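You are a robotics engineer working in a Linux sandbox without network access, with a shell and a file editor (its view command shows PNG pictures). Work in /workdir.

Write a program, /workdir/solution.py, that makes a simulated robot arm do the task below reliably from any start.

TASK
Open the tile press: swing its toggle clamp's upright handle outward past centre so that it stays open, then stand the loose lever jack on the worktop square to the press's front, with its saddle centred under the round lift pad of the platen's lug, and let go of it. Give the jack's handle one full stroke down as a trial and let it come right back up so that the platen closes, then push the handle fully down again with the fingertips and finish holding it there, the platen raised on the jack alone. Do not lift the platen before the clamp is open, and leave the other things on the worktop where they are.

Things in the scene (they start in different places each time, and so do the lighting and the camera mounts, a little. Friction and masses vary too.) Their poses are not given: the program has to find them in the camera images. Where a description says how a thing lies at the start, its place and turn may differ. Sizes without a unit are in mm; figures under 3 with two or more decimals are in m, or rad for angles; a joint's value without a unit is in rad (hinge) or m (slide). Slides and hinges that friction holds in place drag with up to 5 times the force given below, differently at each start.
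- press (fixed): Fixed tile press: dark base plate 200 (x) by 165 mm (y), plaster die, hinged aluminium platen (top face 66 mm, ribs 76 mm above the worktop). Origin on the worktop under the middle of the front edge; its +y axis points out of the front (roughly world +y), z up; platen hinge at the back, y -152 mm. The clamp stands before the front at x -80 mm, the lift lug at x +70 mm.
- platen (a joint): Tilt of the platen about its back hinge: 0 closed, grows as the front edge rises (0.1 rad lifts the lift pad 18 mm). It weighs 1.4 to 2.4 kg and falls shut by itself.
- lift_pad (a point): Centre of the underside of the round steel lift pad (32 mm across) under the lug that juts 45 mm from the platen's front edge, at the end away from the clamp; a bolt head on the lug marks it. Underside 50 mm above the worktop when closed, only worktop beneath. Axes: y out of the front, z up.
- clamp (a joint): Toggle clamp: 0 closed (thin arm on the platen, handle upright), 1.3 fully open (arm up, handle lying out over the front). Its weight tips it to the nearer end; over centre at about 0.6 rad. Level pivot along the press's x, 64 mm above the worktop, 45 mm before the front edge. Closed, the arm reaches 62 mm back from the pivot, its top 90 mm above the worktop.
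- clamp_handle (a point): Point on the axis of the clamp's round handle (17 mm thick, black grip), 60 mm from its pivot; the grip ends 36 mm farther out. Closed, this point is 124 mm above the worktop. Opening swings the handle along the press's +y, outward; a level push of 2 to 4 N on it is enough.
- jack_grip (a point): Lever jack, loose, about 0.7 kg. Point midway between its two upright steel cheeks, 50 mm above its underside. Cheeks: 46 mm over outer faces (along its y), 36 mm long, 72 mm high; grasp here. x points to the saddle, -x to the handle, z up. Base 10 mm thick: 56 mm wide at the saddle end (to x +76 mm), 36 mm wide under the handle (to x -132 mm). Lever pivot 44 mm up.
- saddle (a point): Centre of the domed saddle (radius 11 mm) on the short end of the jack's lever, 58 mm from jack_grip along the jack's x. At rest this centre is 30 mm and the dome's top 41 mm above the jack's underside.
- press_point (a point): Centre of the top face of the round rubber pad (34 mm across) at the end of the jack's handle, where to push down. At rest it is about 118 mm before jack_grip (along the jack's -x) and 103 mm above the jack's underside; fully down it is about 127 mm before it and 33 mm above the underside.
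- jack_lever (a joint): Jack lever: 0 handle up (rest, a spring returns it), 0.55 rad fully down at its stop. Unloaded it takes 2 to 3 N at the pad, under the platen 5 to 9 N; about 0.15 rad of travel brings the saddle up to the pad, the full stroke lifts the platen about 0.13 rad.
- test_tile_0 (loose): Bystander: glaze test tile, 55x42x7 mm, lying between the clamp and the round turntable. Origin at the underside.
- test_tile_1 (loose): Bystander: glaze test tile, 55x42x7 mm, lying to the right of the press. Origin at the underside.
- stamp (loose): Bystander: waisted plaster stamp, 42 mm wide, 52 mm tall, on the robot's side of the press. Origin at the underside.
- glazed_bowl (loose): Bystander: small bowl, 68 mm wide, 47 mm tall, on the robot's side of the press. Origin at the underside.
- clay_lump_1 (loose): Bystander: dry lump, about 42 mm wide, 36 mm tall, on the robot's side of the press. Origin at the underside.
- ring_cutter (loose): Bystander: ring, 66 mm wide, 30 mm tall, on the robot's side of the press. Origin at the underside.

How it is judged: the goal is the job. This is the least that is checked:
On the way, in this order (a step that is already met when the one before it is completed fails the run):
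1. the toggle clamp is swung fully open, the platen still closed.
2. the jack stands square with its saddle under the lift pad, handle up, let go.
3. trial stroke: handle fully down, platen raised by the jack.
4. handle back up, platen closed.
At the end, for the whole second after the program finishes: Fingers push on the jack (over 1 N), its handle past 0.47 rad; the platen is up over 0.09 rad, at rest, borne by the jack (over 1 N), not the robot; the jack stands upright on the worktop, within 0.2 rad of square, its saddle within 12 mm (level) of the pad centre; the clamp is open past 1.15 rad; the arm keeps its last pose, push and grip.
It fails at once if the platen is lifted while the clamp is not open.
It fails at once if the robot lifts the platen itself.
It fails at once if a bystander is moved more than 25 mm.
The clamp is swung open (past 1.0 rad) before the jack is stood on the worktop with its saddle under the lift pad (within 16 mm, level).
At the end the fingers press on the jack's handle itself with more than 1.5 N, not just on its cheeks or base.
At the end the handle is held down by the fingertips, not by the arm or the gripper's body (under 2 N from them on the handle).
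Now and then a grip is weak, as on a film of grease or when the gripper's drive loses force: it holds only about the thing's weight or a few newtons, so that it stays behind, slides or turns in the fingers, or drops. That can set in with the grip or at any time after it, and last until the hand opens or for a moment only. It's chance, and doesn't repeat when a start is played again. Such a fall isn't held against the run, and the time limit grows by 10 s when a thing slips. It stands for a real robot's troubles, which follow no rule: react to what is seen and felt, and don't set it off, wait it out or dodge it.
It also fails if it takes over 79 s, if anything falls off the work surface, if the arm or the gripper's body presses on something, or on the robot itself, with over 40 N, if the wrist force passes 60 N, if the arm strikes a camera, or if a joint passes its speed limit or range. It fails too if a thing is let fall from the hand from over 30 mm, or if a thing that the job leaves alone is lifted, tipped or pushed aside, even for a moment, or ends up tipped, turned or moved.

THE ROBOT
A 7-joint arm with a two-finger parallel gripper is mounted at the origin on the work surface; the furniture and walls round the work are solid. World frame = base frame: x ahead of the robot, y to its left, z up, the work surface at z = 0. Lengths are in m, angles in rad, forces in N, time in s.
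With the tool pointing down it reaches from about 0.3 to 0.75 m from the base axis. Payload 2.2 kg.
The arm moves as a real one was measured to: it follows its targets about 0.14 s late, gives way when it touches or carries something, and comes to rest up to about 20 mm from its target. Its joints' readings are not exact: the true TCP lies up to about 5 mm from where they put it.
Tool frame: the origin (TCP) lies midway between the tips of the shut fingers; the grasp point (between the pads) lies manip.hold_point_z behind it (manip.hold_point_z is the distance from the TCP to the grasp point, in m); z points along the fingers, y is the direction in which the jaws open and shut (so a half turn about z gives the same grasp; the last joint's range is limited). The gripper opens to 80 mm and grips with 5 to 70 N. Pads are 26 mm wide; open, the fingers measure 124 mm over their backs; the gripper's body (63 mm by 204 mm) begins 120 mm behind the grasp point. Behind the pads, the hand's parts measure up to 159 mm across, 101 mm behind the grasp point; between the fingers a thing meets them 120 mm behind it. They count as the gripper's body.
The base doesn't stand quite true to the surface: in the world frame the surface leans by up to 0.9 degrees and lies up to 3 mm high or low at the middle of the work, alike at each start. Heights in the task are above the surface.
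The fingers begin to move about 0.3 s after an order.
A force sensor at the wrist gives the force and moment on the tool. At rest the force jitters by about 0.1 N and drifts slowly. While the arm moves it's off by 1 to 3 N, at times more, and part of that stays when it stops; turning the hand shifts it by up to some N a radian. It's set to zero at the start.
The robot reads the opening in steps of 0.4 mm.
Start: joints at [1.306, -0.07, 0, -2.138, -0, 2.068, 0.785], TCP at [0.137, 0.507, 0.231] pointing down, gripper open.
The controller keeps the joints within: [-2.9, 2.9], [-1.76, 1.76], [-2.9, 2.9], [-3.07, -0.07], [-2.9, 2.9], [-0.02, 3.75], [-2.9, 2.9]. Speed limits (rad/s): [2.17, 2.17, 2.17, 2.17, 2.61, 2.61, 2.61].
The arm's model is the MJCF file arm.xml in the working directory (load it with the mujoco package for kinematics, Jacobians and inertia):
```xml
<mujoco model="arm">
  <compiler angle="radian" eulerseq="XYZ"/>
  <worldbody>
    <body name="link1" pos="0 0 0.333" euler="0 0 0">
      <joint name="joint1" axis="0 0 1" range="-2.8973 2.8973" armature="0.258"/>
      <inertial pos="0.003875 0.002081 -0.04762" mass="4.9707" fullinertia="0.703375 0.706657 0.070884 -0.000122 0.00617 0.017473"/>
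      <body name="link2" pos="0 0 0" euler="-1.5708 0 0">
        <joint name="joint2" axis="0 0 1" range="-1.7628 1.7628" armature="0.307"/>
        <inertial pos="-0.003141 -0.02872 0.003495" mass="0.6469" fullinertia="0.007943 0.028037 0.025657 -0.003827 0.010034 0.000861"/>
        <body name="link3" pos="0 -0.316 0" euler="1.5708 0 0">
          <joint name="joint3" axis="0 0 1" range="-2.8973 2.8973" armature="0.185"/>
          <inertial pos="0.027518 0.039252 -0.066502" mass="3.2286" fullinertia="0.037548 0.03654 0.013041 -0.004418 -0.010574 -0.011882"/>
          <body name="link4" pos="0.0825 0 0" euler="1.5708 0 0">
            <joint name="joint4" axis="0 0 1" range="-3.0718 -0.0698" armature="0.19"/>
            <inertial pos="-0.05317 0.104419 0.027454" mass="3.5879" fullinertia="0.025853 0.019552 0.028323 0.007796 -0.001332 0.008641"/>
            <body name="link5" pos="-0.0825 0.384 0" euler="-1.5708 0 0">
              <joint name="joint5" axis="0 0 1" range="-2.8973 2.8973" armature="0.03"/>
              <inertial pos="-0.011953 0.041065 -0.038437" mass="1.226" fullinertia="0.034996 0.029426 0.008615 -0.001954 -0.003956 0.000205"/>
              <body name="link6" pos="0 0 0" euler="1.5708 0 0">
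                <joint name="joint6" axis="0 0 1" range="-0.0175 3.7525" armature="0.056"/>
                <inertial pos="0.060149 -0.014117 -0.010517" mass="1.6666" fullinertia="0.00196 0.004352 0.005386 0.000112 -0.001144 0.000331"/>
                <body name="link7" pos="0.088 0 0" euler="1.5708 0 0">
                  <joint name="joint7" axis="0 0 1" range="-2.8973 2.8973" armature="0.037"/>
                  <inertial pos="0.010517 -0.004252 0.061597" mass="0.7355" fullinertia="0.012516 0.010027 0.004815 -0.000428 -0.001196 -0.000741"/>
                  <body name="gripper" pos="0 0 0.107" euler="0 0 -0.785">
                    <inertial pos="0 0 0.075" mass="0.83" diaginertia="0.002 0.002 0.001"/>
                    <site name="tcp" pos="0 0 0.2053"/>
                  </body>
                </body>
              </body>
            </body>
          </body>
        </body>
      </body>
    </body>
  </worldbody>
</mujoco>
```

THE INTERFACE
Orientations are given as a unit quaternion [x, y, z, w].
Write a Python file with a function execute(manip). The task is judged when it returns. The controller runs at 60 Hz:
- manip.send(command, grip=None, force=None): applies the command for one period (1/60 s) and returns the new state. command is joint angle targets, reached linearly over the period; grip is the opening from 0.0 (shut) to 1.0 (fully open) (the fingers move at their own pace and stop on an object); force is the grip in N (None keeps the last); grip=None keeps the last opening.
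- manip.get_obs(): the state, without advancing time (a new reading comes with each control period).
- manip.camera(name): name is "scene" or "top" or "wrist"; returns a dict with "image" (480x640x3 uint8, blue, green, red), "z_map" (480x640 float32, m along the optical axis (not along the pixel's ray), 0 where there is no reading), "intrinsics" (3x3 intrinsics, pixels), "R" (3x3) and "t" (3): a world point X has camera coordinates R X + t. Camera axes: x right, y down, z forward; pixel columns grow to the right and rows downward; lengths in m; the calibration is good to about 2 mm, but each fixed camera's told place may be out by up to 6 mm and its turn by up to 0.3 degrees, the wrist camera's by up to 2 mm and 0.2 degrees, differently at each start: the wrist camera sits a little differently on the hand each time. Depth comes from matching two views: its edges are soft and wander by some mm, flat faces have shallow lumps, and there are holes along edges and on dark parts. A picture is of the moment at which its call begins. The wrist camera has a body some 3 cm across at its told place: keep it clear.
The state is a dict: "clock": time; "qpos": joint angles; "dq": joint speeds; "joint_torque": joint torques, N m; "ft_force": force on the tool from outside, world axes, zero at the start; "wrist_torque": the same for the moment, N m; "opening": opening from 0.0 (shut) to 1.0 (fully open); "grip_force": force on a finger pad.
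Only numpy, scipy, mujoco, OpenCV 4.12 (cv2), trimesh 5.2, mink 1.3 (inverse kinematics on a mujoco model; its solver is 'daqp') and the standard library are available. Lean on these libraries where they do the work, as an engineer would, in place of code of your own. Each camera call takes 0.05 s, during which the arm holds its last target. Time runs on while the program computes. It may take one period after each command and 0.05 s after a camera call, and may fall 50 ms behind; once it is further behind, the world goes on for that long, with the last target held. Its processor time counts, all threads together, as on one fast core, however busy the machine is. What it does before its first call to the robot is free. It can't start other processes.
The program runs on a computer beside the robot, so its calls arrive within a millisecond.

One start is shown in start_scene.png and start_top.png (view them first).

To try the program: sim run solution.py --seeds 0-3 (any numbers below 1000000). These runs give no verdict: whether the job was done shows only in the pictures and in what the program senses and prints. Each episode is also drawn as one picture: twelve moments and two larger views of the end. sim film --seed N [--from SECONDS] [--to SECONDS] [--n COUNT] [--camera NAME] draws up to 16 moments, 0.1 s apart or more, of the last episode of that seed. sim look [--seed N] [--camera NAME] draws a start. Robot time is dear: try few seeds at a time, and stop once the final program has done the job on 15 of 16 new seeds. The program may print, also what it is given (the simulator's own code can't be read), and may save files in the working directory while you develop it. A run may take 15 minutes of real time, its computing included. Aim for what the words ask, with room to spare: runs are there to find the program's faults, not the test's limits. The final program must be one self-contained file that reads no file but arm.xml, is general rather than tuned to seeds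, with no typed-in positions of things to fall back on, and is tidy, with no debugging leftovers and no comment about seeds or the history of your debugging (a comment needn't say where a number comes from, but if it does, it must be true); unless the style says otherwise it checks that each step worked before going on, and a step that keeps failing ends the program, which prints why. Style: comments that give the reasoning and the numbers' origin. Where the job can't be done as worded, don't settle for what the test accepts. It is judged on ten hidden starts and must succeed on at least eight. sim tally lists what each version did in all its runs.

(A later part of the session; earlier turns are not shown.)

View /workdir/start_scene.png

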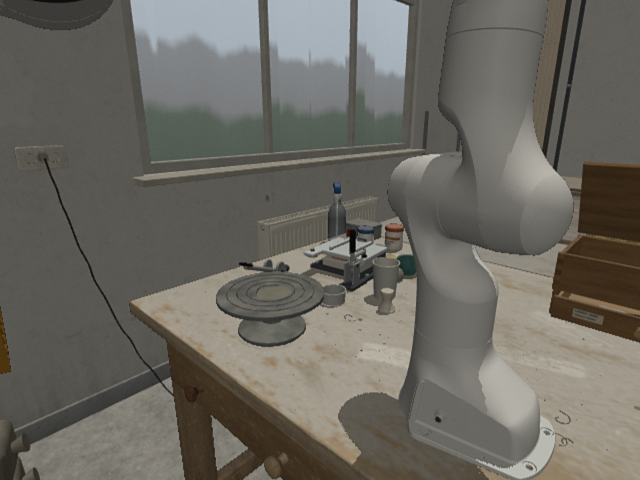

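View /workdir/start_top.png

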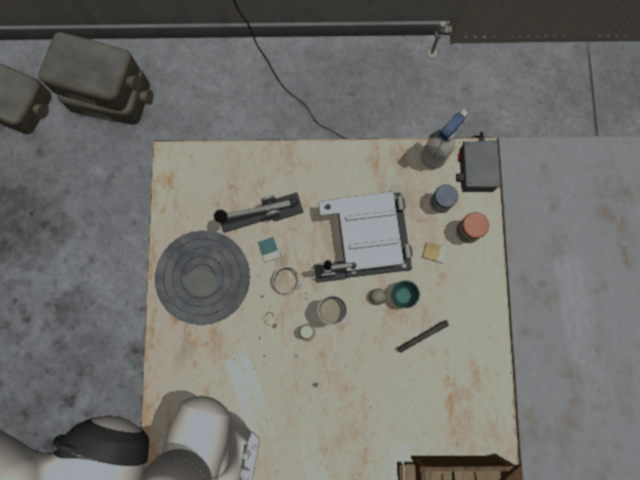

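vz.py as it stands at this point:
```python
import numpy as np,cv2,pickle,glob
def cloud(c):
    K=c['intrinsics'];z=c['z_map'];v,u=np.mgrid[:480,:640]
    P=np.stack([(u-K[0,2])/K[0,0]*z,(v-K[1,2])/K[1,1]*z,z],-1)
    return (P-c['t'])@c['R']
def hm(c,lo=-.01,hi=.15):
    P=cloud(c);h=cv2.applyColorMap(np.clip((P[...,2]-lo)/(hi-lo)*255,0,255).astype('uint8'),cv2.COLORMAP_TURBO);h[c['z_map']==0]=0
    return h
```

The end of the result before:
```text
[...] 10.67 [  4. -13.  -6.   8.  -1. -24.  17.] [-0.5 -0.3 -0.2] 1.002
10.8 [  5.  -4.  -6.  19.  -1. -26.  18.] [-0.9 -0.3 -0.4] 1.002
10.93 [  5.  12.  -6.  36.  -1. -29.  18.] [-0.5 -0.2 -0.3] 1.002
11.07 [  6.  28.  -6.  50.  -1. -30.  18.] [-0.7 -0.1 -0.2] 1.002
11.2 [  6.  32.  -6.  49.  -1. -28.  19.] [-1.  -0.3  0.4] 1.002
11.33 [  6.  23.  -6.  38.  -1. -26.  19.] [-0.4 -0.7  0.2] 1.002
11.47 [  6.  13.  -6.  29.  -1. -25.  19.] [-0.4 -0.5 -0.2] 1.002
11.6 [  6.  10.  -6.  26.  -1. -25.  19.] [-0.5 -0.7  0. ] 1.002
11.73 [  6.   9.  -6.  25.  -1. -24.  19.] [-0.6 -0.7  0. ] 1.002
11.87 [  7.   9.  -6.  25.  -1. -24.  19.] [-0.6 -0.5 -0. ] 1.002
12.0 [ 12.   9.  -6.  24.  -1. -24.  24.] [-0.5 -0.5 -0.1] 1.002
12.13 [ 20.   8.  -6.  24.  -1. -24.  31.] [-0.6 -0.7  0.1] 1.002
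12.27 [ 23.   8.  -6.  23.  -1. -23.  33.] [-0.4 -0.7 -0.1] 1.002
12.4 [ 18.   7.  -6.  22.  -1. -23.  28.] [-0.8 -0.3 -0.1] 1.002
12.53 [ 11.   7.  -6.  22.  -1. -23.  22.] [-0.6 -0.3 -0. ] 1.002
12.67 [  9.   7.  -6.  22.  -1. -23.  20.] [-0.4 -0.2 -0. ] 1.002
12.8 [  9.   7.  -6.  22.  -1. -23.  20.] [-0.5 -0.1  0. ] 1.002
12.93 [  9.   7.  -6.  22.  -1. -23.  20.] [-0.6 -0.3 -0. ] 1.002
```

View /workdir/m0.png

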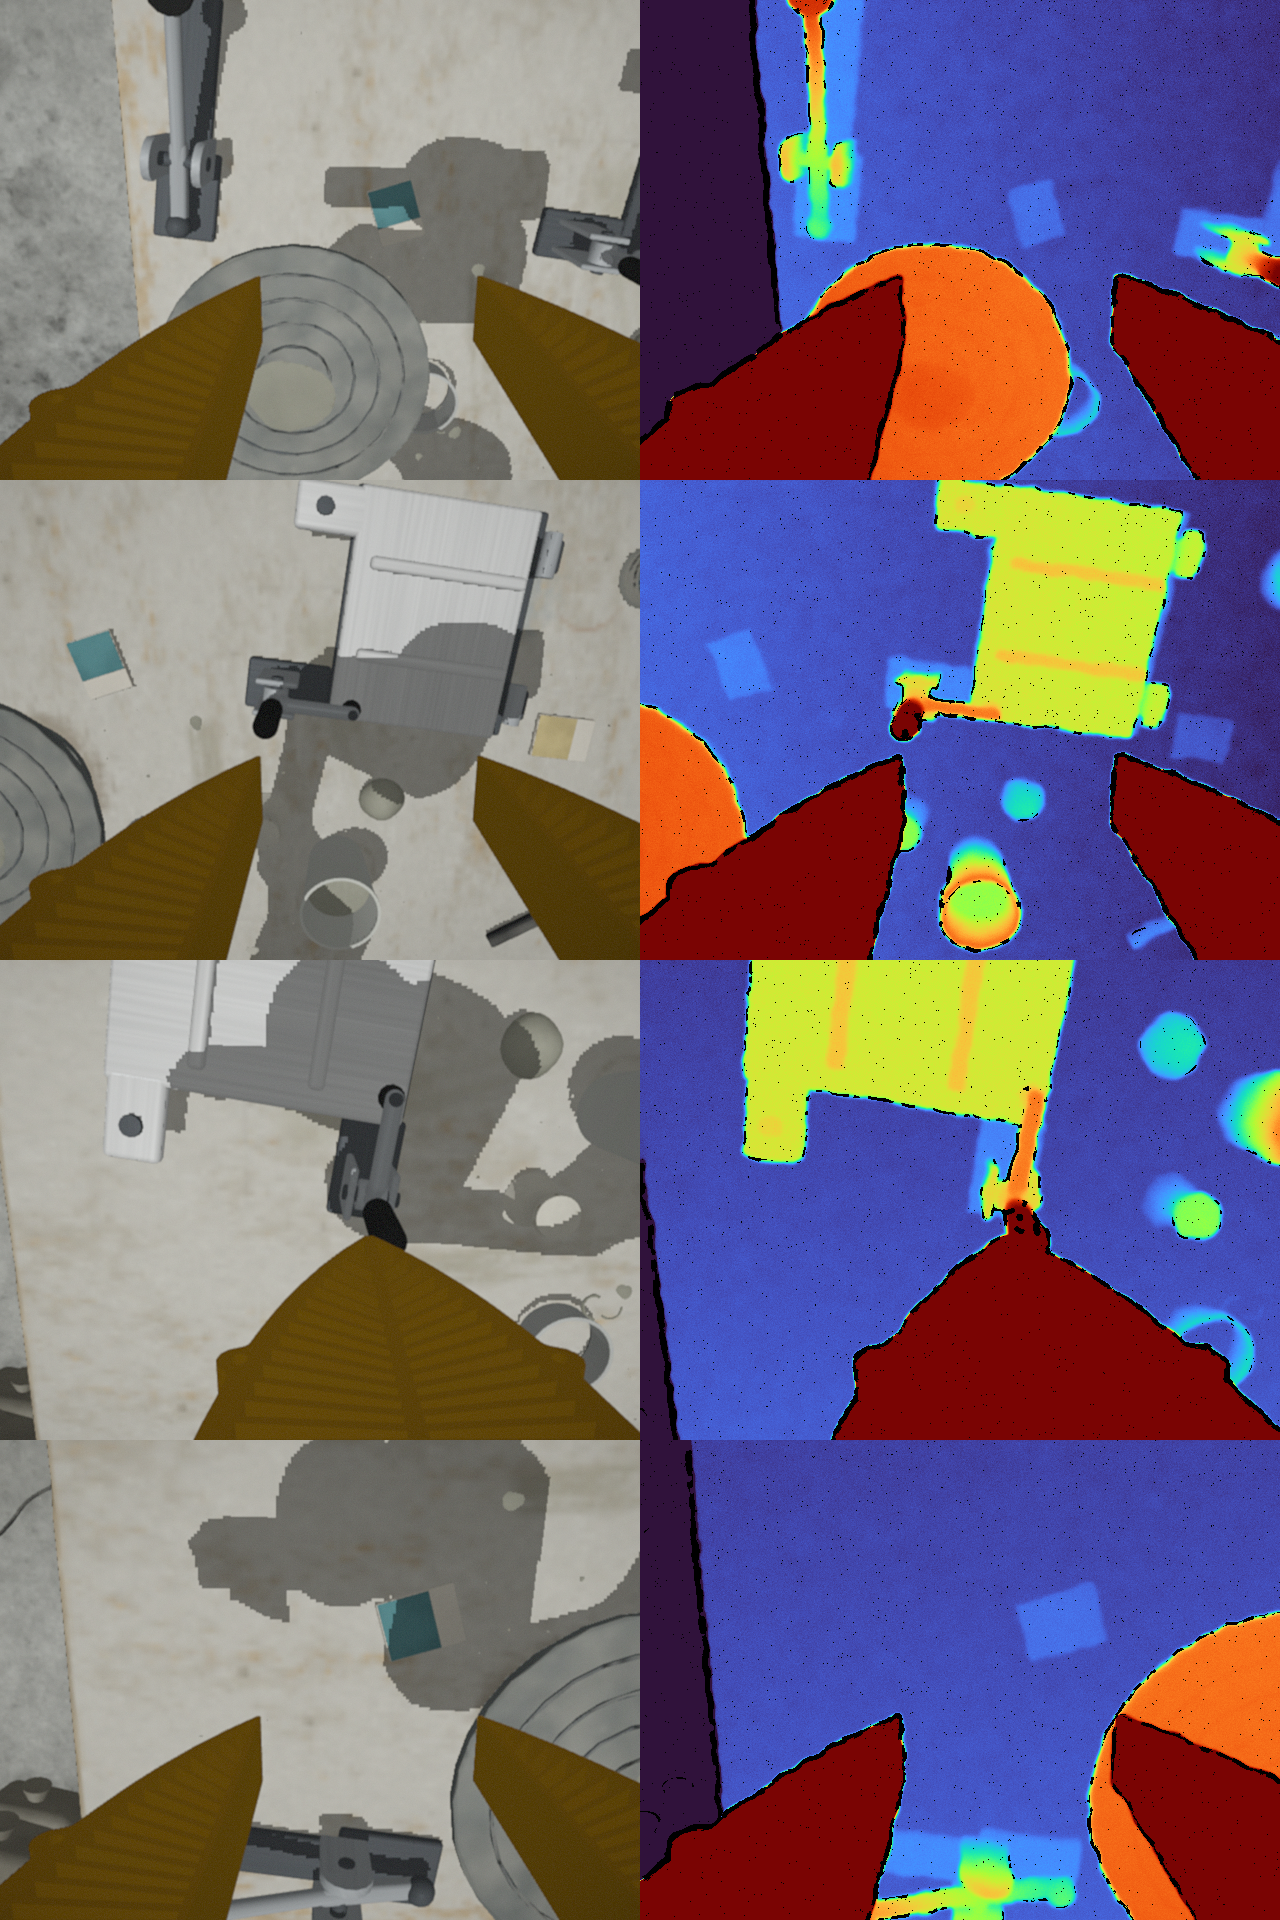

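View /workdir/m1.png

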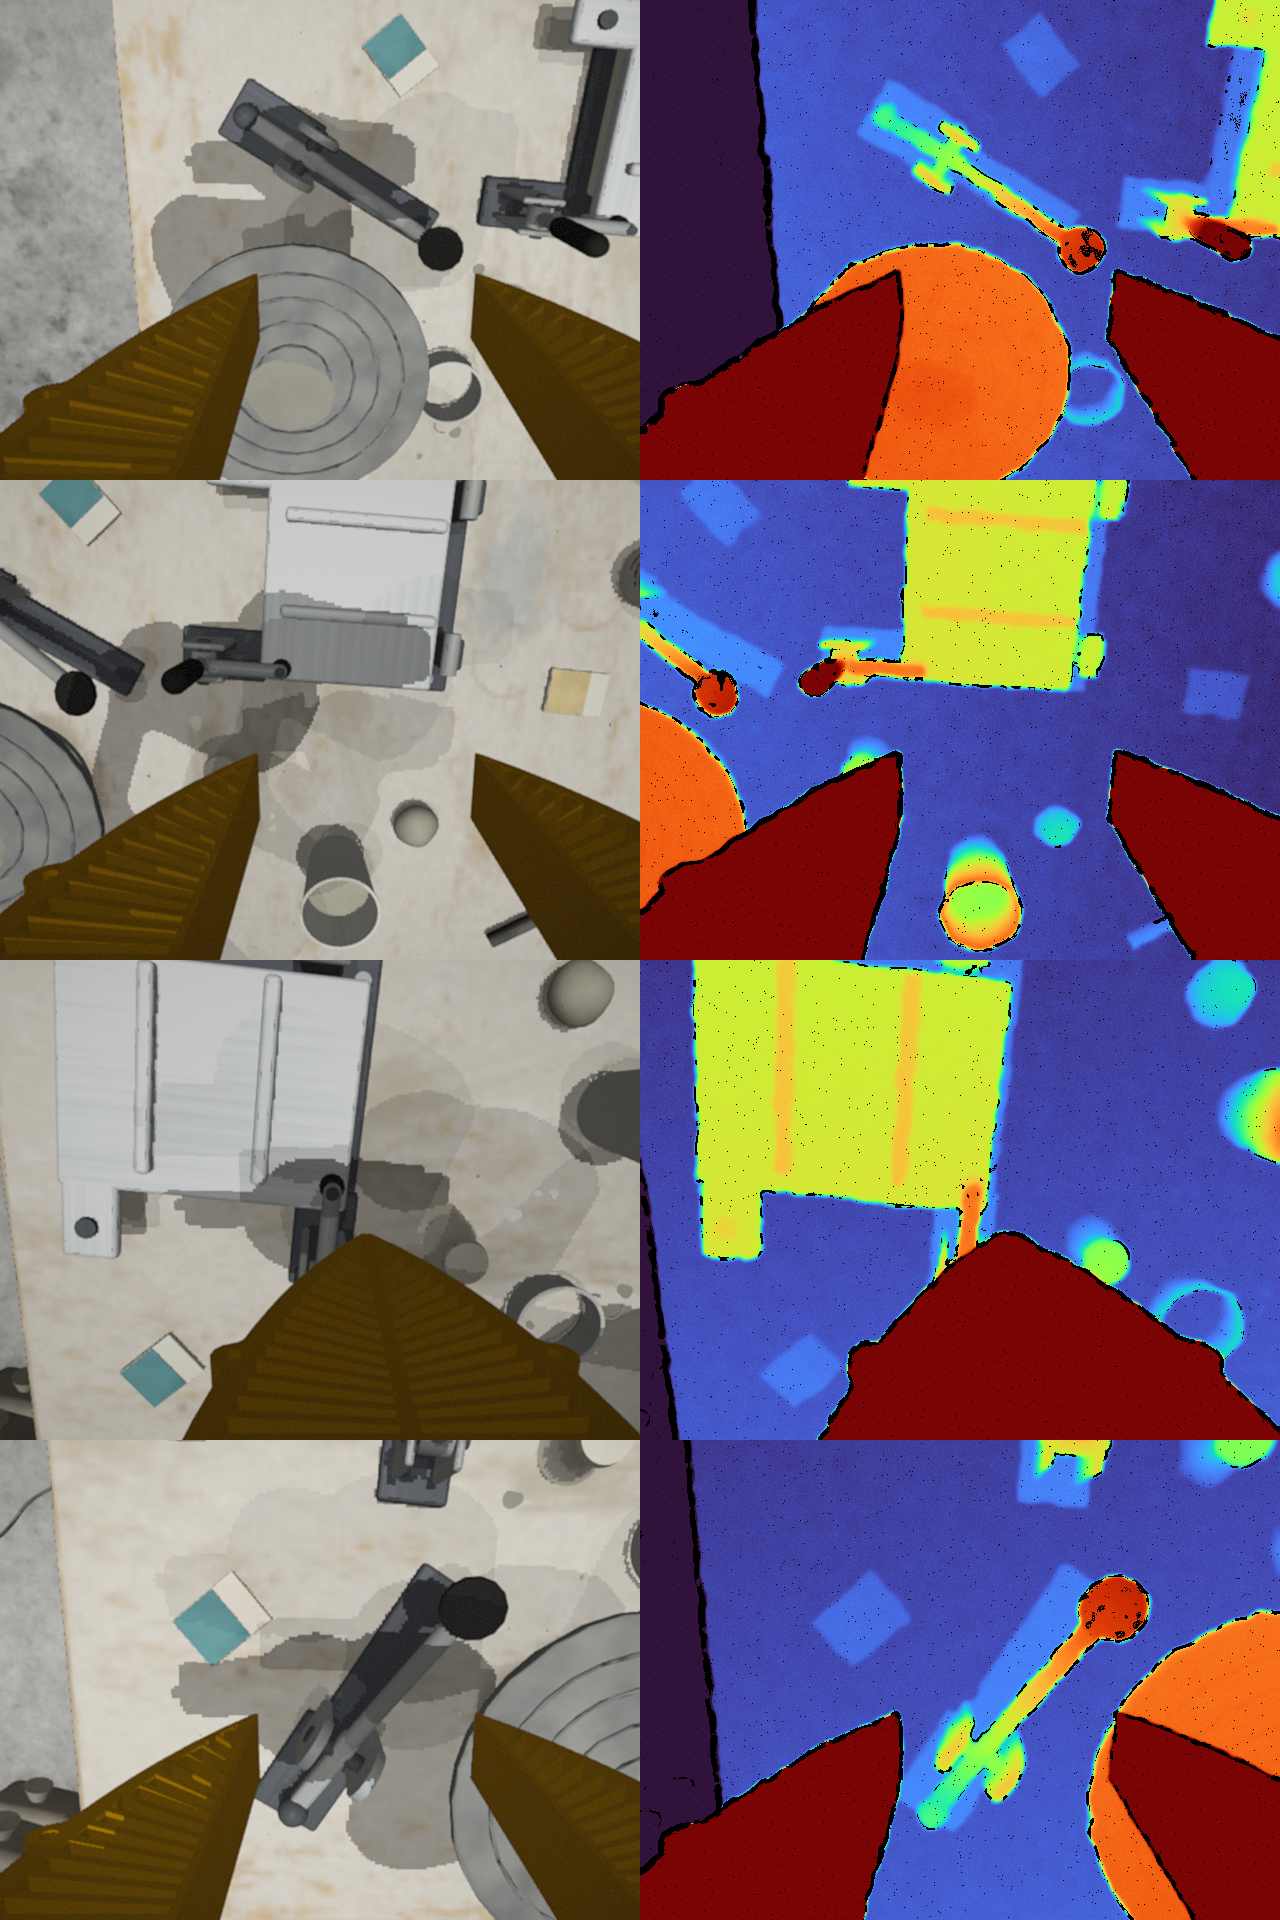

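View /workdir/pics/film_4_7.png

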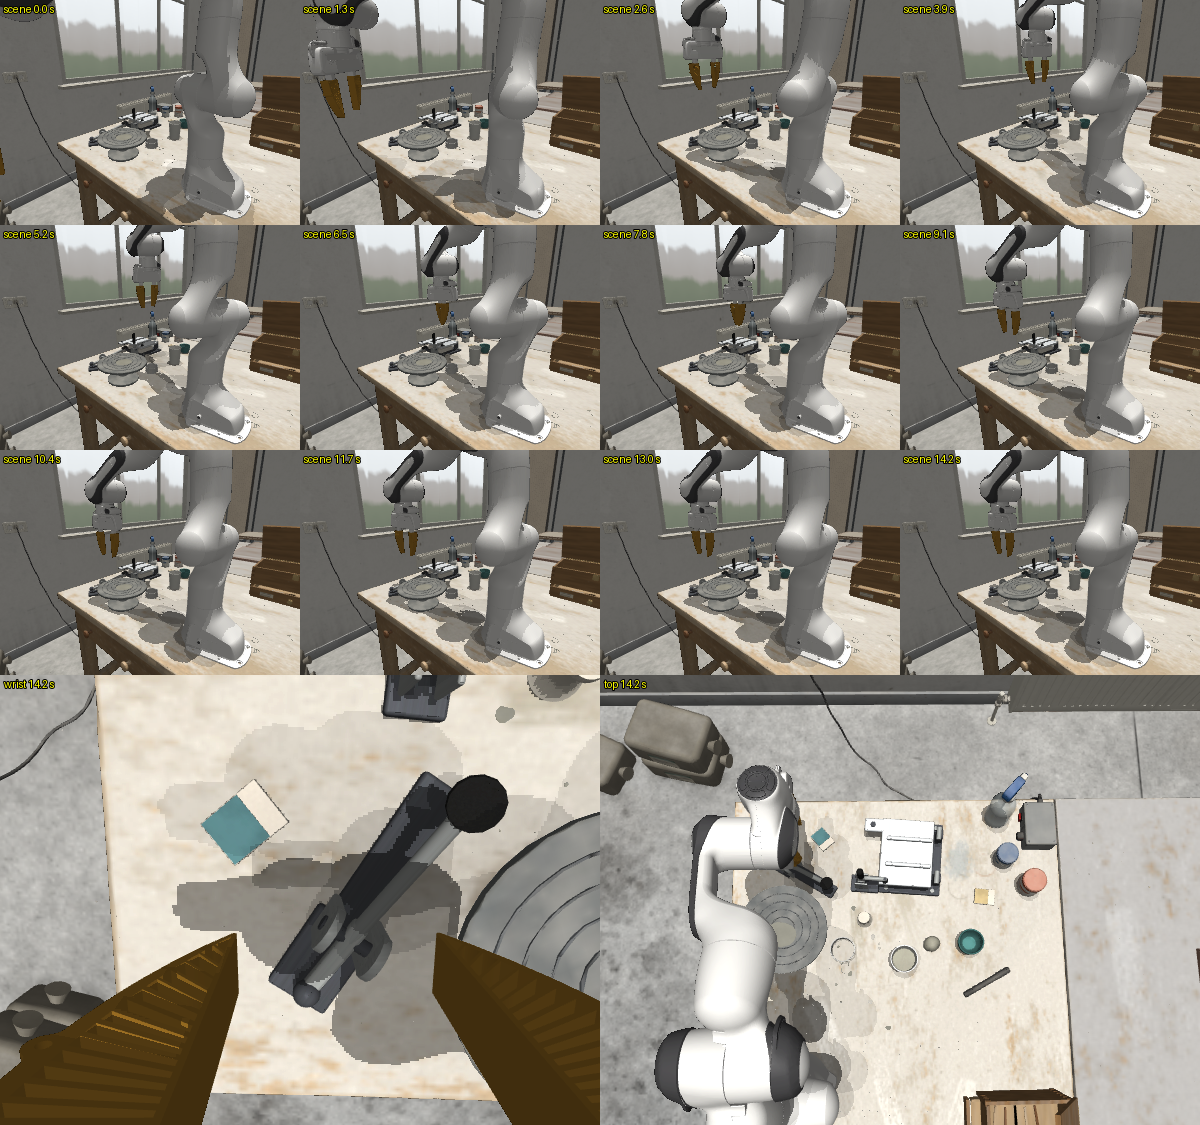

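```bash
cd /workdir; cat > idn.py <<'E'
from vz import *
import mujoco
from scipy.optimize import least_squares
np.set_printoptions(precision=3,suppress=True,linewidth=200)
m=mujoco.MjModel.from_xml_path('arm.xml');dd=mujoco.MjData(m)
for f in sorted(glob.glob('d/c1*')):
    L=pickle.load(open(f,'rb'))['log']
    t=np.array([o['clock'] for q,o in L]);U=np.array([q for q,o in L]);Q=np.array([o['qpos'] for q,o in L]);V=np.array([o['dq'] for q,o in L]);T=np.array([o['joint_torque'] for q,o in L])
    G=[];Js=[];MA=[]
    from scipy.signal import savgol_filter
    A=savgol_filter(V,9,2,deriv=1,delta=1/60,axis=0)
    for q,v,a in zip(Q,V,A):
        dd.qpos[:]=q;dd.qvel[:]=v;mujoco.mj_forward(m,dd);G.append(dd.qfrc_bias.copy());J=np.zeros((6,7));mujoco.mj_jacSite(m,dd,J[:3],J[3:],0);Js.append(J)
        r=np.zeros(7);mujoco.mj_mulM(m,dd,r,a);MA.append(r)
    G=np.array(G);Js=np.array(Js);MA=np.array(MA)
    for i in range(130,len(t),40): print(t[i].round(2),(U-Q)[i],(T-G)[i],V[i])
    for dl in (0,1,2,3):
      for back in (0,.0983,.2053):
        E=np.vstack([U[:1]]*dl+[U[:len(U)-dl]])-Q
        J=Js.copy();J[:,:3]+=np.cross(J[:,3:].transpose(0,2,1),[0,0,back]).transpose(0,2,1)
        cols=[]
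        for X in (E,-V):
            for j in range(7):
                c=np.zeros_like(X);c[:,j]=X[:,j];cols.append(c)
            for s in (slice(0,3),slice(3,6)): cols.append(np.einsum('nij,nik,nk->nj',J[:,s],J[:,s],X))
        Am=np.stack([c.ravel() for c in cols],1);x,r,*_=np.linalg.lstsq(Am,(T-G).ravel(),rcond=None)
        print(dl,back,np.sqrt(r/len(Am)),x)
E
python idn.py
```

```bash
cd /workdir; cat > geo.py <<'E'
from vz import *
import mujoco
np.set_printoptions(precision=4,suppress=True,linewidth=200)
m=mujoco.MjModel.from_xml_path('arm.xml');dd=mujoco.MjData(m)
def fk(q):
    dd.qpos[:]=q;mujoco.mj_kinematics(m,dd);return dd.site_xpos[0].copy(),dd.site_xmat[0].reshape(3,3).copy()
for f in sorted(glob.glob('d/c1*')):
    d=pickle.load(open(f,'rb'))
    for c,o in d['views']+[(d['top'],None)]:
        P=cloud(c);ok=c['z_map']>0;X=P[ok&(abs(P[...,2])<.025)&(abs(P[...,0]-.5)<.2)&(abs(P[...,1]+.15)<.3)];k=np.ones(len(X),bool)
        for th in (.008,.004,.003,.002,.002):
            A=np.c_[X[:,:2]-[.5,-.15],np.ones(len(X))];x=np.linalg.lstsq(A[k],X[k,2],rcond=None)[0];r=X[:,2]-A@x;k=abs(r)<th*(1 if o else 3)
        print('plane',x,r[k].std())
        if o:
            p,R=fk(o['qpos']);print(' cam in tool',R.T@(-c['R'].T@c['t']-p),(c['R']@R)[2])
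    for vi in (2,3):
      c,o=d['views'][vi];p,R=fk(o['qpos']);T=(cloud(c)-p)@R;F=T[(c['z_map']>0)&(T[...,2]<.005)&(cv2.erode((c['z_map']>0).astype('uint8'),np.ones((3,3)))>0)]
      for z in np.arange(0,-.09,-.008):
        s=F[abs(F[:,2]-z)<.002]
        if len(s)>5: print(round(z,3),len(s),'x',np.percentile(s[:,0],[2,50,98]),'y',np.percentile(s[:,1],[1,99]), np.percentile(abs(s[:,1]),1))
E
python geo.py
```

```text
2.23 [-0.012 -0.019  0.015  0.004 -0.    -0.022  0.01 ] [ 0.537 -2.532  1.462  1.66   0.038 -0.373  0.057] [-0.052 -0.007  0.001  0.001  0.002 -0.008 -0.   ]
2.9 [-0.01  -0.019  0.013  0.004 -0.    -0.022  0.01 ] [-0.477 -2.701  0.625  1.604 -0.028 -0.353  0.183] [-0.     0.     0.001  0.    -0.    -0.001  0.   ]
3.62 [-0.12   0.05   0.013  0.071 -0.    -0.032 -0.114] [-2.728  1.729 -1.873  1.766 -0.355 -0.363 -0.457] [-0.744  0.12   0.001  0.173 -0.001 -0.018 -0.731]
4.28 [-0.005  0.009  0.013  0.029 -0.    -0.027 -0.008] [ 0.788 -0.56   1.733  1.759  0.063 -0.477 -0.362] [ 0.003  0.017  0.003  0.033  0.    -0.02  -0.007]
5.0 [-0.005  0.008  0.005  0.025 -0.    -0.024 -0.008] [-0.267 -0.316  0.224  1.759 -0.043 -0.364 -0.277] [-0.001 -0.    -0.001 -0.002 -0.     0.001  0.   ]
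5.67 [ 0.017 -0.005 -0.    -0.05  -0.     0.053  0.256] [ 1.022  0.588  0.732 -0.519  0.068  0.58   0.412] [ 0.082  0.038  0.009 -0.222 -0.001  0.241  1.618]
6.33 [ 0.008 -0.013 -0.001 -0.029 -0.     0.032  0.13 ] [ 0.216 -0.843  0.061  0.653 -0.059  0.663  0.187] [ 0.042  0.    -0.001 -0.151  0.     0.146  0.905]
7.0 [ 0.005 -0.013 -0.001 -0.014 -0.     0.016  0.021] [ 0.354 -0.896  0.073  0.082  0.162  0.586  0.427] [-0.001  0.001 -0.     0.001  0.001  0.001  0.004]
7.72 [ 0.052 -0.001 -0.001 -0.008 -0.     0.021  0.065] [ 2.944  0.171  2.222 -0.134  0.293  0.569  0.541] [ 0.225 -0.    -0.    -0.006 -0.001  0.021  0.236]
8.38 [ 0.035  0.011 -0.006  0.012 -0.     0.01   0.048] [-1.525 -0.344 -1.43   1.508  0.037  0.617  0.296] [0.331 0.048 0.    0.    0.    0.043 0.322]
9.05 [ 0.005  0.008 -0.006  0.013 -0.     0.006  0.018] [-0.348 -0.014 -0.835  1.4    0.214  0.664  0.374] [-0.001  0.     0.001 -0.    -0.001 -0.001  0.   ]
9.77 [ 0.005 -0.004 -0.006  0.023 -0.    -0.02   0.018] [-0.394 -1.432 -0.871  1.885  0.048 -0.034  0.462] [ 0.    -0.     0.     0.05  -0.001  0.001  0.   ]
10.43 [ 0.005 -0.014 -0.006  0.006 -0.    -0.023  0.018] [-0.358 -2.16  -0.903  1.493  0.117 -0.4    0.382] [-0.    -0.001 -0.    -0.     0.001 -0.002 -0.   ]
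11.1 [ 0.006  0.031 -0.006  0.052 -0.    -0.029  0.019] [-0.119  0.846 -0.716  1.563  0.183 -0.326  0.355] [-0.     0.046  0.001  0.105  0.    -0.037  0.002]
11.77 [ 0.007  0.01  -0.006  0.026 -0.    -0.024  0.019] [-0.062 -0.242 -0.599  1.617  0.229 -0.316  0.465] [-0.001  0.     0.     0.002  0.    -0.004 -0.001]
12.43 [ 0.017  0.008 -0.006  0.023 -0.    -0.023  0.027] [ 0.3   -0.161 -0.348  1.643  0.199 -0.366  0.374] [ 0.074 -0.    -0.     0.001 -0.001 -0.     0.07 ]
0 0 [0.256] [  35.205   44.539   47.308   28.877 6521.725   19.405    5.749  300.685   14.298    5.089    4.61    -4.085    4.621  -50.907    2.866    0.624   33.309    2.183]
0 0.0983 [0.187] [  29.867   34.389   49.223   28.762 5174.611   21.298    4.212  326.67    16.667    4.503    3.262    4.227    5.343  -29.867    2.713    0.407   35.767    2.532]
0 0.2053 [0.146] [  27.353   22.986   51.479   32.077 2264.92    21.475    3.296  339.237   18.093    4.278    2.185   10.167    6.422   -0.618    2.322    0.272   36.71     2.749]
1 0 [0.256] [  46.833   42.36    43.708   27.616 8574.301   19.177    4.988  323.204   16.654    5.886    3.48    -7.879    4.04   -43.055    2.653    0.48    31.311    2.21 ]
1 0.0983 [0.181] [  42.081   31.207   44.4     27.458 7527.556   21.152    2.895  351.504   19.678    5.43     2.128   -0.26     4.763  -24.884    2.479    0.223   33.676    2.599]
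1 0.2053 [0.134] [  39.937   18.828   45.952   30.988 4666.439   21.333    1.622  365.116   21.527    5.279    1.117    5.321    5.832    0.637    2.075    0.061   34.559    2.843]
2 0 [0.273] [   59.197    40.17     40.702    26.291 10399.783    18.929     3.538   343.108    18.703     6.393     2.401   -11.566     3.464   -34.63      2.41      0.274    28.303     2.124]
2 0.0983 [0.2] [  55.468   28.05    40.222   26.046 9688.753   20.981    0.849  373.842   22.343    6.098    1.075   -4.593    4.18   -19.527    2.215   -0.011   30.513    2.525]
2 0.2053 [0.155] [  53.925   14.744   41.065   29.734 6919.241   21.174   -0.809  388.637   24.59     6.033    0.159    0.637    5.219    2.039    1.804   -0.191   31.32     2.779]
3 0 [0.306] [   70.293    38.247    38.533    25.042 11810.659    18.714     1.729   359.036    20.215     6.393     1.439   -14.934     2.921   -25.962     2.137     0.067    24.288     1.92 ]
3 0.0983 [0.241] [   67.976    25.269    37.012    24.673 11439.112    20.836    -1.533   392.123    24.377     6.265     0.176    -8.542     3.623   -13.915     1.921    -0.223    26.254     2.305]
3 0.2053 [0.203] [  67.24    11.155   37.178   28.451 8792.642   21.051   -3.557  408.131   26.961    6.286   -0.611   -3.659    4.615    3.687    1.507   -0.407   26.955    2.549]
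2.23 [-0.012 -0.019  0.015  0.004 -0.    -0.022  0.01 ] [ 0.387 -2.574  1.377  1.652  0.116 -0.324 -0.053] [-0.053 -0.007  0.001  0.001  0.    -0.008  0.001]
2.9 [-0.01  -0.019  0.013  0.004 -0.    -0.022  0.01 ] [-0.477 -2.649  0.57   1.655  0.012 -0.306  0.212] [-0.001  0.001  0.     0.    -0.     0.001  0.   ]
3.62 [-0.12   0.05   0.013  0.071 -0.    -0.032 -0.114] [-2.706  1.577 -1.81   1.742 -0.366 -0.293 -0.335] [-0.744  0.12  -0.002  0.174 -0.    -0.019 -0.732]
4.28 [-0.005  0.009  0.013  0.029 -0.    -0.027 -0.008] [ 0.838 -0.581  1.731  1.741  0.019 -0.408 -0.264] [ 0.001  0.018  0.004  0.035  0.001 -0.02  -0.008]
5.0 [-0.005  0.008  0.005  0.025 -0.    -0.024 -0.008] [-0.222 -0.308  0.278  1.74  -0.082 -0.299 -0.279] [-0.001  0.001 -0.     0.     0.001  0.001 -0.   ]
5.67 [ 0.017 -0.005 -0.    -0.05  -0.     0.053  0.256] [ 1.029  0.518  0.812 -0.523  0.014  0.614  0.372] [ 0.081  0.038  0.008 -0.222  0.001  0.242  1.62 ]
6.33 [ 0.008 -0.013 -0.001 -0.029 -0.     0.032  0.13 ] [ 0.295 -0.887  0.085  0.635  0.13   0.647  0.287] [ 0.04  -0.001 -0.    -0.152 -0.     0.146  0.905]
7.0 [ 0.005 -0.013 -0.001 -0.014 -0.     0.016  0.021] [ 0.397 -0.871  0.002  0.146  0.187  0.558  0.358] [ 0.     0.001 -0.001 -0.001 -0.001 -0.     0.003]
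7.72 [ 0.052 -0.001 -0.001 -0.008 -0.     0.021  0.065] [ 2.924  0.26   2.288 -0.107  0.341  0.666  0.358] [ 0.225 -0.001  0.001 -0.005  0.     0.019  0.235]
8.38 [ 0.035  0.011 -0.006  0.012 -0.     0.01   0.048] [-1.586 -0.333 -1.415  1.587  0.087  0.626  0.361] [ 0.331  0.048  0.001 -0.001  0.     0.043  0.321]
9.05 [ 0.005  0.008 -0.006  0.013 -0.     0.006  0.018] [-0.406 -0.043 -0.899  1.47   0.095  0.607  0.474] [-0.001 -0.001 -0.    -0.     0.    -0.    -0.   ]
9.77 [ 0.005 -0.004 -0.006  0.023 -0.    -0.02   0.018] [-0.337 -1.527 -0.861  1.989  0.194 -0.068  0.415] [-0.001 -0.001  0.001  0.05  -0.002  0.     0.001]
10.43 [ 0.005 -0.014 -0.006  0.006 -0.    -0.023  0.018] [-0.482 -2.046 -0.772  1.539  0.184 -0.33   0.332] [ 0.001 -0.     0.     0.     0.001 -0.002 -0.   ]
11.1 [ 0.006  0.031 -0.006  0.052 -0.    -0.029  0.019] [-0.202  0.823 -0.684  1.648  0.174 -0.334  0.445] [-0.001  0.045  0.     0.106  0.    -0.039  0.002]
11.77 [ 0.007  0.01  -0.006  0.026 -0.    -0.024  0.019] [-0.113 -0.162 -0.621  1.694  0.026 -0.387  0.413] [ 0.001 -0.001 -0.001  0.003 -0.001 -0.004  0.   ]
12.43 [ 0.017  0.008 -0.006  0.023 -0.    -0.023  0.027] [ 0.341 -0.14  -0.213  1.557  0.17  -0.309  0.346] [ 0.075  0.    -0.001 -0.    -0.    -0.002  0.07 ]
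0 0 [0.256] [  35.191   44.614   48.031   29.248 4649.665   19.319    5.7    300.445   14.149    5.102    4.5     -3.678    4.718  -24.327    2.799    0.614   33.233    2.164]
0 0.0983 [0.187] [  29.841   34.456   49.921   29.139 3699.866   21.203    4.161  326.423   16.521    4.513    3.147    4.526    5.44   -16.477    2.644    0.397   35.691    2.513]
0 0.2053 [0.145] [  27.324   23.054   52.088   32.463 1400.147   21.368    3.233  338.97    17.962    4.286    2.071   10.351    6.519   -2.91     2.25     0.261   36.641    2.732]
1 0 [0.255] [  46.78    42.397   44.438   27.949 6680.238   19.089    4.926  323.092   16.486    5.894    3.36    -7.419    4.124  -17.856    2.586    0.469   31.253    2.191]
1 0.0983 [0.18] [  42.017   31.232   45.107   27.799 6010.283   21.055    2.829  351.381   19.516    5.436    2.004    0.097    4.849  -11.973    2.409    0.211   33.618    2.581]
1 0.2053 [0.133] [  39.87    18.848   46.571   31.339 3741.428   21.223    1.538  364.986   21.388    5.282    0.991    5.571    5.917   -1.169    2.004    0.047   34.508    2.828]
2 0 [0.272] [  59.117   40.162   41.423   26.588 8517.918   18.834    3.461  343.136   18.529    6.399    2.272  -11.052    3.537  -10.88     2.343    0.261   28.262    2.107]
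2 0.0983 [0.199] [  55.379   28.027   40.921   26.353 8159.128   20.877    0.763  373.858   22.178    6.102    0.941   -4.179    4.254   -6.826    2.146   -0.025   30.47     2.51 ]
2 0.2053 [0.154] [  53.836   14.707   41.677   30.053 5957.978   21.057   -0.918  388.665   24.454    6.035    0.022    0.953    5.294    1.305    1.732   -0.207   31.285    2.767]
3 0 [0.305] [  70.205   38.189   39.231   25.309 9978.09    18.606    1.632  359.209   20.05     6.4      1.302  -14.361    2.985   -3.783    2.069    0.054   24.258    1.907]
3 0.0983 [0.24] [  67.882   25.192   37.689   24.951 9931.09    20.721   -1.641  392.293   24.225    6.27     0.034   -8.066    3.688   -1.309    1.851   -0.237   26.224    2.294]
3 0.2053 [0.202] [  67.154   11.054   37.77    28.741 7822.991   20.923   -3.695  408.335   26.843    6.289   -0.756   -3.273    4.68     4.381    1.435   -0.424   26.934    2.541]
```

```text
plane [-0.0069  0.0192 -0.0016] 0.0008534745221159183
 cam in tool [ 0.0749 -0.0155 -0.1851] [-0.2518 -0.0007  0.9678]
plane [-0.0017  0.019   0.0017] 0.0008574646518236719
 cam in tool [ 0.0749 -0.0155 -0.1851] [-0.2518 -0.0006  0.9678]
plane [0.0012 0.0162 0.0009] 0.0007745775867041343
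 cam in tool [ 0.0749 -0.0155 -0.1851] [-0.2518 -0.0007  0.9678]
plane [-0.0019  0.0162 -0.0012] 0.0007645411279532118
 cam in tool [ 0.0749 -0.0155 -0.1851] [-0.2518 -0.0007  0.9678]
plane [-0.0112  0.008   0.0075] 0.003045584991483598
0.0 29 x [-0.0385  0.01    0.0109] y [-0.0535  0.055 ] 9.400755241819671e-05
-0.008 172 x [0.007  0.0111 0.0124] y [-0.0113  0.0113] 0.00018261398011363729
-0.016 312 x [0.0083 0.0112 0.0125] y [-0.0108  0.0136] 0.00016689451828619527
-0.024 386 x [0.0088 0.0109 0.0124] y [-0.0122  0.0153] 0.00017632211515986425
-0.032 623 x [0.0089 0.0111 0.0125] y [-0.0184  0.0207] 0.00023042698111336069
-0.04 772 x [0.0091 0.0111 0.0126] y [-0.0204  0.0215] 0.0003316603623085497
-0.048 1035 x [0.0092 0.0113 0.0127] y [-0.0233  0.0247] 0.00027324946877990057
-0.056 1295 x [0.0095 0.0113 0.0126] y [-0.0269  0.0274] 0.0002187063099605162
-0.064 1652 x [0.0097 0.0116 0.0128] y [-0.0295  0.0295] 0.00034807987967487813
-0.072 2097 x [0.0098 0.0116 0.0127] y [-0.0308  0.0321] 0.00022625637457915368
-0.08 3135 x [0.0099 0.0116 0.0127] y [-0.0369  0.0375] 0.00030809090843099494
-0.088 4045 x [0.0097 0.0117 0.0128] y [-0.0377  0.0376] 0.00045596471565456046
0.0 75 x [-0.0627 -0.002   0.0106] y [-0.0748  0.0747] 0.0406421208743876
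-0.008 348 x [-0.0154  0.0061  0.0118] y [-0.0515  0.0463] 0.03952310744766465
-0.016 678 x [-0.0115  0.0085  0.0121] y [-0.0493  0.0507] 0.03942966033054144
-0.024 878 x [-0.011   0.0092  0.0122] y [-0.0528  0.0588] 0.03933600321059071
-0.032 1017 x [-0.0115  0.0093  0.012 ] y [-0.0568  0.0575] 0.03913252890901917
-0.04 1414 x [-0.0112  0.0096  0.0123] y [-0.0591  0.0597] 0.03902446959527775
-0.048 1623 x [-0.0111  0.0099  0.0124] y [-0.0625  0.0627] 0.03913028463611193
-0.056 1967 x [-0.011   0.0105  0.0128] y [-0.0669  0.0661] 0.03935495194996455
-0.064 2288 x [-0.0108  0.0105  0.0125] y [-0.0685  0.0634] 0.039397270237204615
-0.072 2691 x [-0.0111  0.0108  0.0126] y [-0.0711  0.0589] 0.03945052925740656
-0.08 3319 x [-0.0097  0.011   0.0126] y [-0.0767  0.0548] 0.039406450701235544
-0.088 3640 x [-0.004   0.0113  0.0127] y [-0.0767  0.0499] 0.03956273055093276
plane [-0.0089  0.0157 -0.0012] 0.0008597074273176648
 cam in tool [ 0.0749 -0.0155 -0.1851] [-0.2518 -0.0006  0.9678]
plane [-0.0035  0.0156  0.0011] 0.0008568526941867171
 cam in tool [ 0.0749 -0.0155 -0.1851] [-0.2518 -0.0006  0.9678]
plane [-0.0022  0.0176  0.0008] 0.0007790710325524113
 cam in tool [ 0.0749 -0.0155 -0.1851] [-0.2518 -0.0007  0.9678]
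plane [-0.0054  0.0177 -0.0013] 0.0007652782135844557
 cam in tool [ 0.0749 -0.0155 -0.1851] [-0.2518 -0.0007  0.9678]
plane [-0.0047  0.0085 -0.0024] 0.0030647108618973256
0.0 17 x [-0.0359  0.0095  0.0116] y [-0.0156  0.0813] 0.0004559404848796838
-0.008 184 x [0.0068 0.012  0.0132] y [-0.0148  0.0194] 9.882813111058635e-05
-0.016 319 x [0.0096 0.012  0.0133] y [-0.0146  0.0113] 0.00015546111685779004
-0.024 399 x [0.0094 0.0118 0.0132] y [-0.0164  0.0167] 0.00019017772476516694
-0.032 624 x [0.0098 0.012  0.0134] y [-0.0185  0.0189] 0.00020336041093815482
-0.04 822 x [0.0098 0.0121 0.0135] y [-0.023   0.0218] 0.00029530517627515706
-0.048 993 x [0.0104 0.0121 0.0135] y [-0.0259  0.0267] 0.00024875400983445
-0.056 1226 x [0.0107 0.0125 0.0136] y [-0.0284  0.0274] 0.00025809323500128166
-0.064 1537 x [0.011  0.0127 0.0137] y [-0.0301  0.0288] 0.00033220529461778505
-0.072 2165 x [0.0107 0.0127 0.0137] y [-0.0324  0.0323] 0.00034605412317585324
-0.08 3168 x [0.0109 0.0127 0.0138] y [-0.0381  0.0367] 0.0003713896390709208
-0.088 3991 x [0.0109 0.0127 0.0138] y [-0.0388  0.0364] 0.0004467575483740962
0.0 67 x [-0.0182  0.005   0.0117] y [-0.0533  0.0433] 0.039987013622853694
-0.008 314 x [-0.0116  0.007   0.013 ] y [-0.0517  0.0449] 0.03871337175315429
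-0.016 722 x [-0.0116  0.0098  0.0133] y [-0.0514  0.0506] 0.03865207476253395
-0.024 776 x [-0.0102  0.0101  0.013 ] y [-0.0542  0.0544] 0.03831660355286698
-0.032 1110 x [-0.0115  0.0102  0.0131] y [-0.0621  0.0567] 0.03828164317974345
-0.04 1430 x [-0.01    0.0107  0.0135] y [-0.0626  0.0613] 0.03865832977832841
-0.048 1650 x [-0.0108  0.0108  0.0132] y [-0.0641  0.0635] 0.03873705919010423
-0.056 1936 x [-0.0101  0.0112  0.0135] y [-0.0669  0.064 ] 0.03854016716511404
-0.064 2250 x [-0.0109  0.0115  0.0134] y [-0.0697  0.0632] 0.03854559774068553
-0.072 2744 x [-0.01    0.0118  0.0136] y [-0.0722  0.0586] 0.038774585670405995
-0.08 3354 x [-0.0088  0.012   0.0136] y [-0.0774  0.0548] 0.03864141421009371
-0.088 3650 x [-0.0037  0.0122  0.0137] y [-0.078   0.0497] 0.03852916190271863
```

```bash
cd /workdir; cat > idn2.py <<'E'
exec(open('idn.py').read().split('    for i in range(130')[0])
def run(dl,back,fr):
        Ud=np.vstack([U[:1]]*dl+[U[:len(U)-dl]]);Ud2=np.vstack([Ud[:1],Ud[:-1]]);E=Ud*(1-fr)+fr*Ud2-Q
        J=Js.copy();J[:,:3]+=np.cross(J[:,3:].transpose(0,2,1),[0,0,back]).transpose(0,2,1)
        cols=[]
        for X in (E,-V):
            for j in range(7):
                c=np.zeros_like(X);c[:,j]=X[:,j];cols.append(c)
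            for s in (slice(0,3),slice(3,6)): cols.append(np.einsum('nij,nik,nk->nj',J[:,s],J[:,s],X))
        for j in range(7):
                c=np.zeros_like(X);c[:,j]=1;cols.append(c)
        cols.append(Js[:,2])
        Am=np.stack([c.ravel() for c in cols],1);x,r,*_=np.linalg.lstsq(Am,(T-G).ravel(),rcond=None)
        print(dl,fr,back,np.sqrt(r/len(Am)),x)
for dl,fr in ((0,0),(0,.5),(1,0),(1,.5),(2,0)):
    for b in (.1,.2053,.25): run(dl,b,fr)
R=T-G-MA
for j in range(7):
    k=abs(V[:,j])>.015
    if k.sum()>10: print(j,k.sum(),np.linalg.lstsq(np.c_[np.sign(V[k,j]),V[k,j],np.ones(k.sum())],R[k,j],rcond=None)[0])
E
python idn2.py
```

```text
0 0 0.1 [0.144] [  29.665   41.691   58.649   17.749 7756.334   24.963    9.967  327.323    9.796    4.607    5.442    2.425    3.445   -8.71     3.25     1.122   36.067    1.644   -0.161    1.454   -0.195   -0.826
    0.081   -0.16    -0.03     2.38 ]
0 0 0.2053 [0.102] [   27.762    28.335    58.871    22.317 -1255.98     25.774     9.026   337.343    11.264     4.405     3.766     6.586     4.661     1.073     3.099     0.995    36.934     1.853    -0.158
     0.147    -0.18      0.224     0.01      0.071    -0.031     0.062]
0 0 0.25 [0.109] [   28.095    22.793    58.808    25.076 -5573.621    25.251     9.027   336.188    11.232     4.448     3.072     6.677     5.197     6.042     2.901     0.993    36.79      1.851    -0.163
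    -0.353    -0.182     0.617    -0.02      0.149    -0.03     -0.803]
0 0.5 0.1 [0.137] [  33.269   41.121   55.34    17.81  7717.41    24.509   10.29   348.57    11.472    4.782    5.385    1.112    3.442   -7.348    2.997    1.119   36.172    1.76    -0.16     1.794   -0.189   -1.111
    0.065   -0.222   -0.049    2.883]
0 0.5 0.2053 [0.09] [  31.59    26.811   55.208   22.752 -904.112   25.306    9.123  358.674   13.226    4.62     3.666    5.193    4.697    1.294    2.825    0.972   36.964    1.994   -0.154    0.386   -0.172    0.019
   -0.001    0.025   -0.05     0.389]
0 0.5 0.25 [0.099] [   31.979    20.898    55.188    25.69  -5090.291    24.754     9.115   357.275    13.207     4.67      2.96      5.317     5.245     5.814     2.621     0.969    36.791     1.994    -0.16
    -0.151    -0.174     0.44     -0.028     0.109    -0.049    -0.539]
1 0 0.1 [0.134] [  37.617   40.291   51.654   17.818 7692.573   23.928   10.255  371.94    13.347    4.984    5.305   -0.433    3.436   -5.73     2.728    1.067   36.199    1.872   -0.159    2.132   -0.183   -1.396
    0.048   -0.285   -0.066    3.373]
1 0 0.2053 [0.084] [  36.237   24.923   51.131   23.174 -454.826   24.708    8.807  382.161   15.422    4.868    3.543    3.582    4.733    1.633    2.533    0.897   36.918    2.129   -0.151    0.614   -0.163   -0.178
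   -0.012   -0.022   -0.066    0.685]
1 0 0.25 [0.093] [   36.685    18.602    51.16     26.311 -4483.091    24.122     8.789   380.481    15.415     4.926     2.825     3.746     5.293     5.648     2.321     0.893    36.714     2.13     -0.156
     0.035    -0.165     0.276    -0.037     0.069    -0.066    -0.313]
1 0.5 0.1 [0.136] [  42.087   39.449   48.162   17.781 7713.527   23.33     9.769  394.516   15.15     5.133    5.216   -1.841    3.413   -4.033    2.455    0.957   35.742    1.945   -0.158    2.441   -0.178   -1.656
    0.032   -0.345   -0.077    3.816]
1 0.5 0.2053 [0.087] [ 41.049  23.043  47.273  23.53   30.598  24.095   8.021 404.849  17.528   5.064   3.43    2.131   4.74    2.1     2.239   0.766  36.384   2.218  -0.148   0.813  -0.154  -0.351  -0.022  -0.063
  -0.077   0.935]
1 0.5 0.25 [0.096] [   41.553    16.325    47.353    26.856 -3846.495    23.478     7.994   402.881    17.532     5.126     2.707     2.334     5.307     5.622     2.021     0.761    36.152     2.221    -0.153
     0.194    -0.156     0.135    -0.045     0.033    -0.076    -0.132]
2 0 0.1 [0.145] [  47.253   38.359   44.421   17.665 7722.811   22.65     8.711  418.861   17.06     5.278    5.108   -3.5      3.385   -2.023    2.176    0.792   35.116    1.998   -0.159    2.735   -0.173   -1.903
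    0.015   -0.403   -0.083    4.223]
2 0 0.2053 [0.099] [ 46.64   20.825  43.134  23.835 585.377  23.402   6.61  429.372  19.757   5.259   3.3     0.432   4.741   2.756   1.938   0.578  35.686   2.284  -0.147   0.986  -0.146  -0.501  -0.033  -0.102
  -0.082   1.13 ]
2 0 0.25 [0.108] [   47.199    13.678    43.267    27.365 -3112.642    22.752     6.574   427.083    19.77      5.327     2.574     0.679     5.315     5.73      1.714     0.572    35.429     2.288    -0.152
     0.323    -0.148     0.019    -0.053     0.001    -0.081    -0.012]
0 343 [ 0.824 -0.468 -0.098]
1 217 [ 1.404  0.399 -1.323]
2 55 [0.341 0.466 0.1  ]
3 294 [ 0.823 -0.006  0.887]
5 308 [ 0.506 -0.018  0.122]
6 284 [ 0.408 -0.053 -0.015]
```

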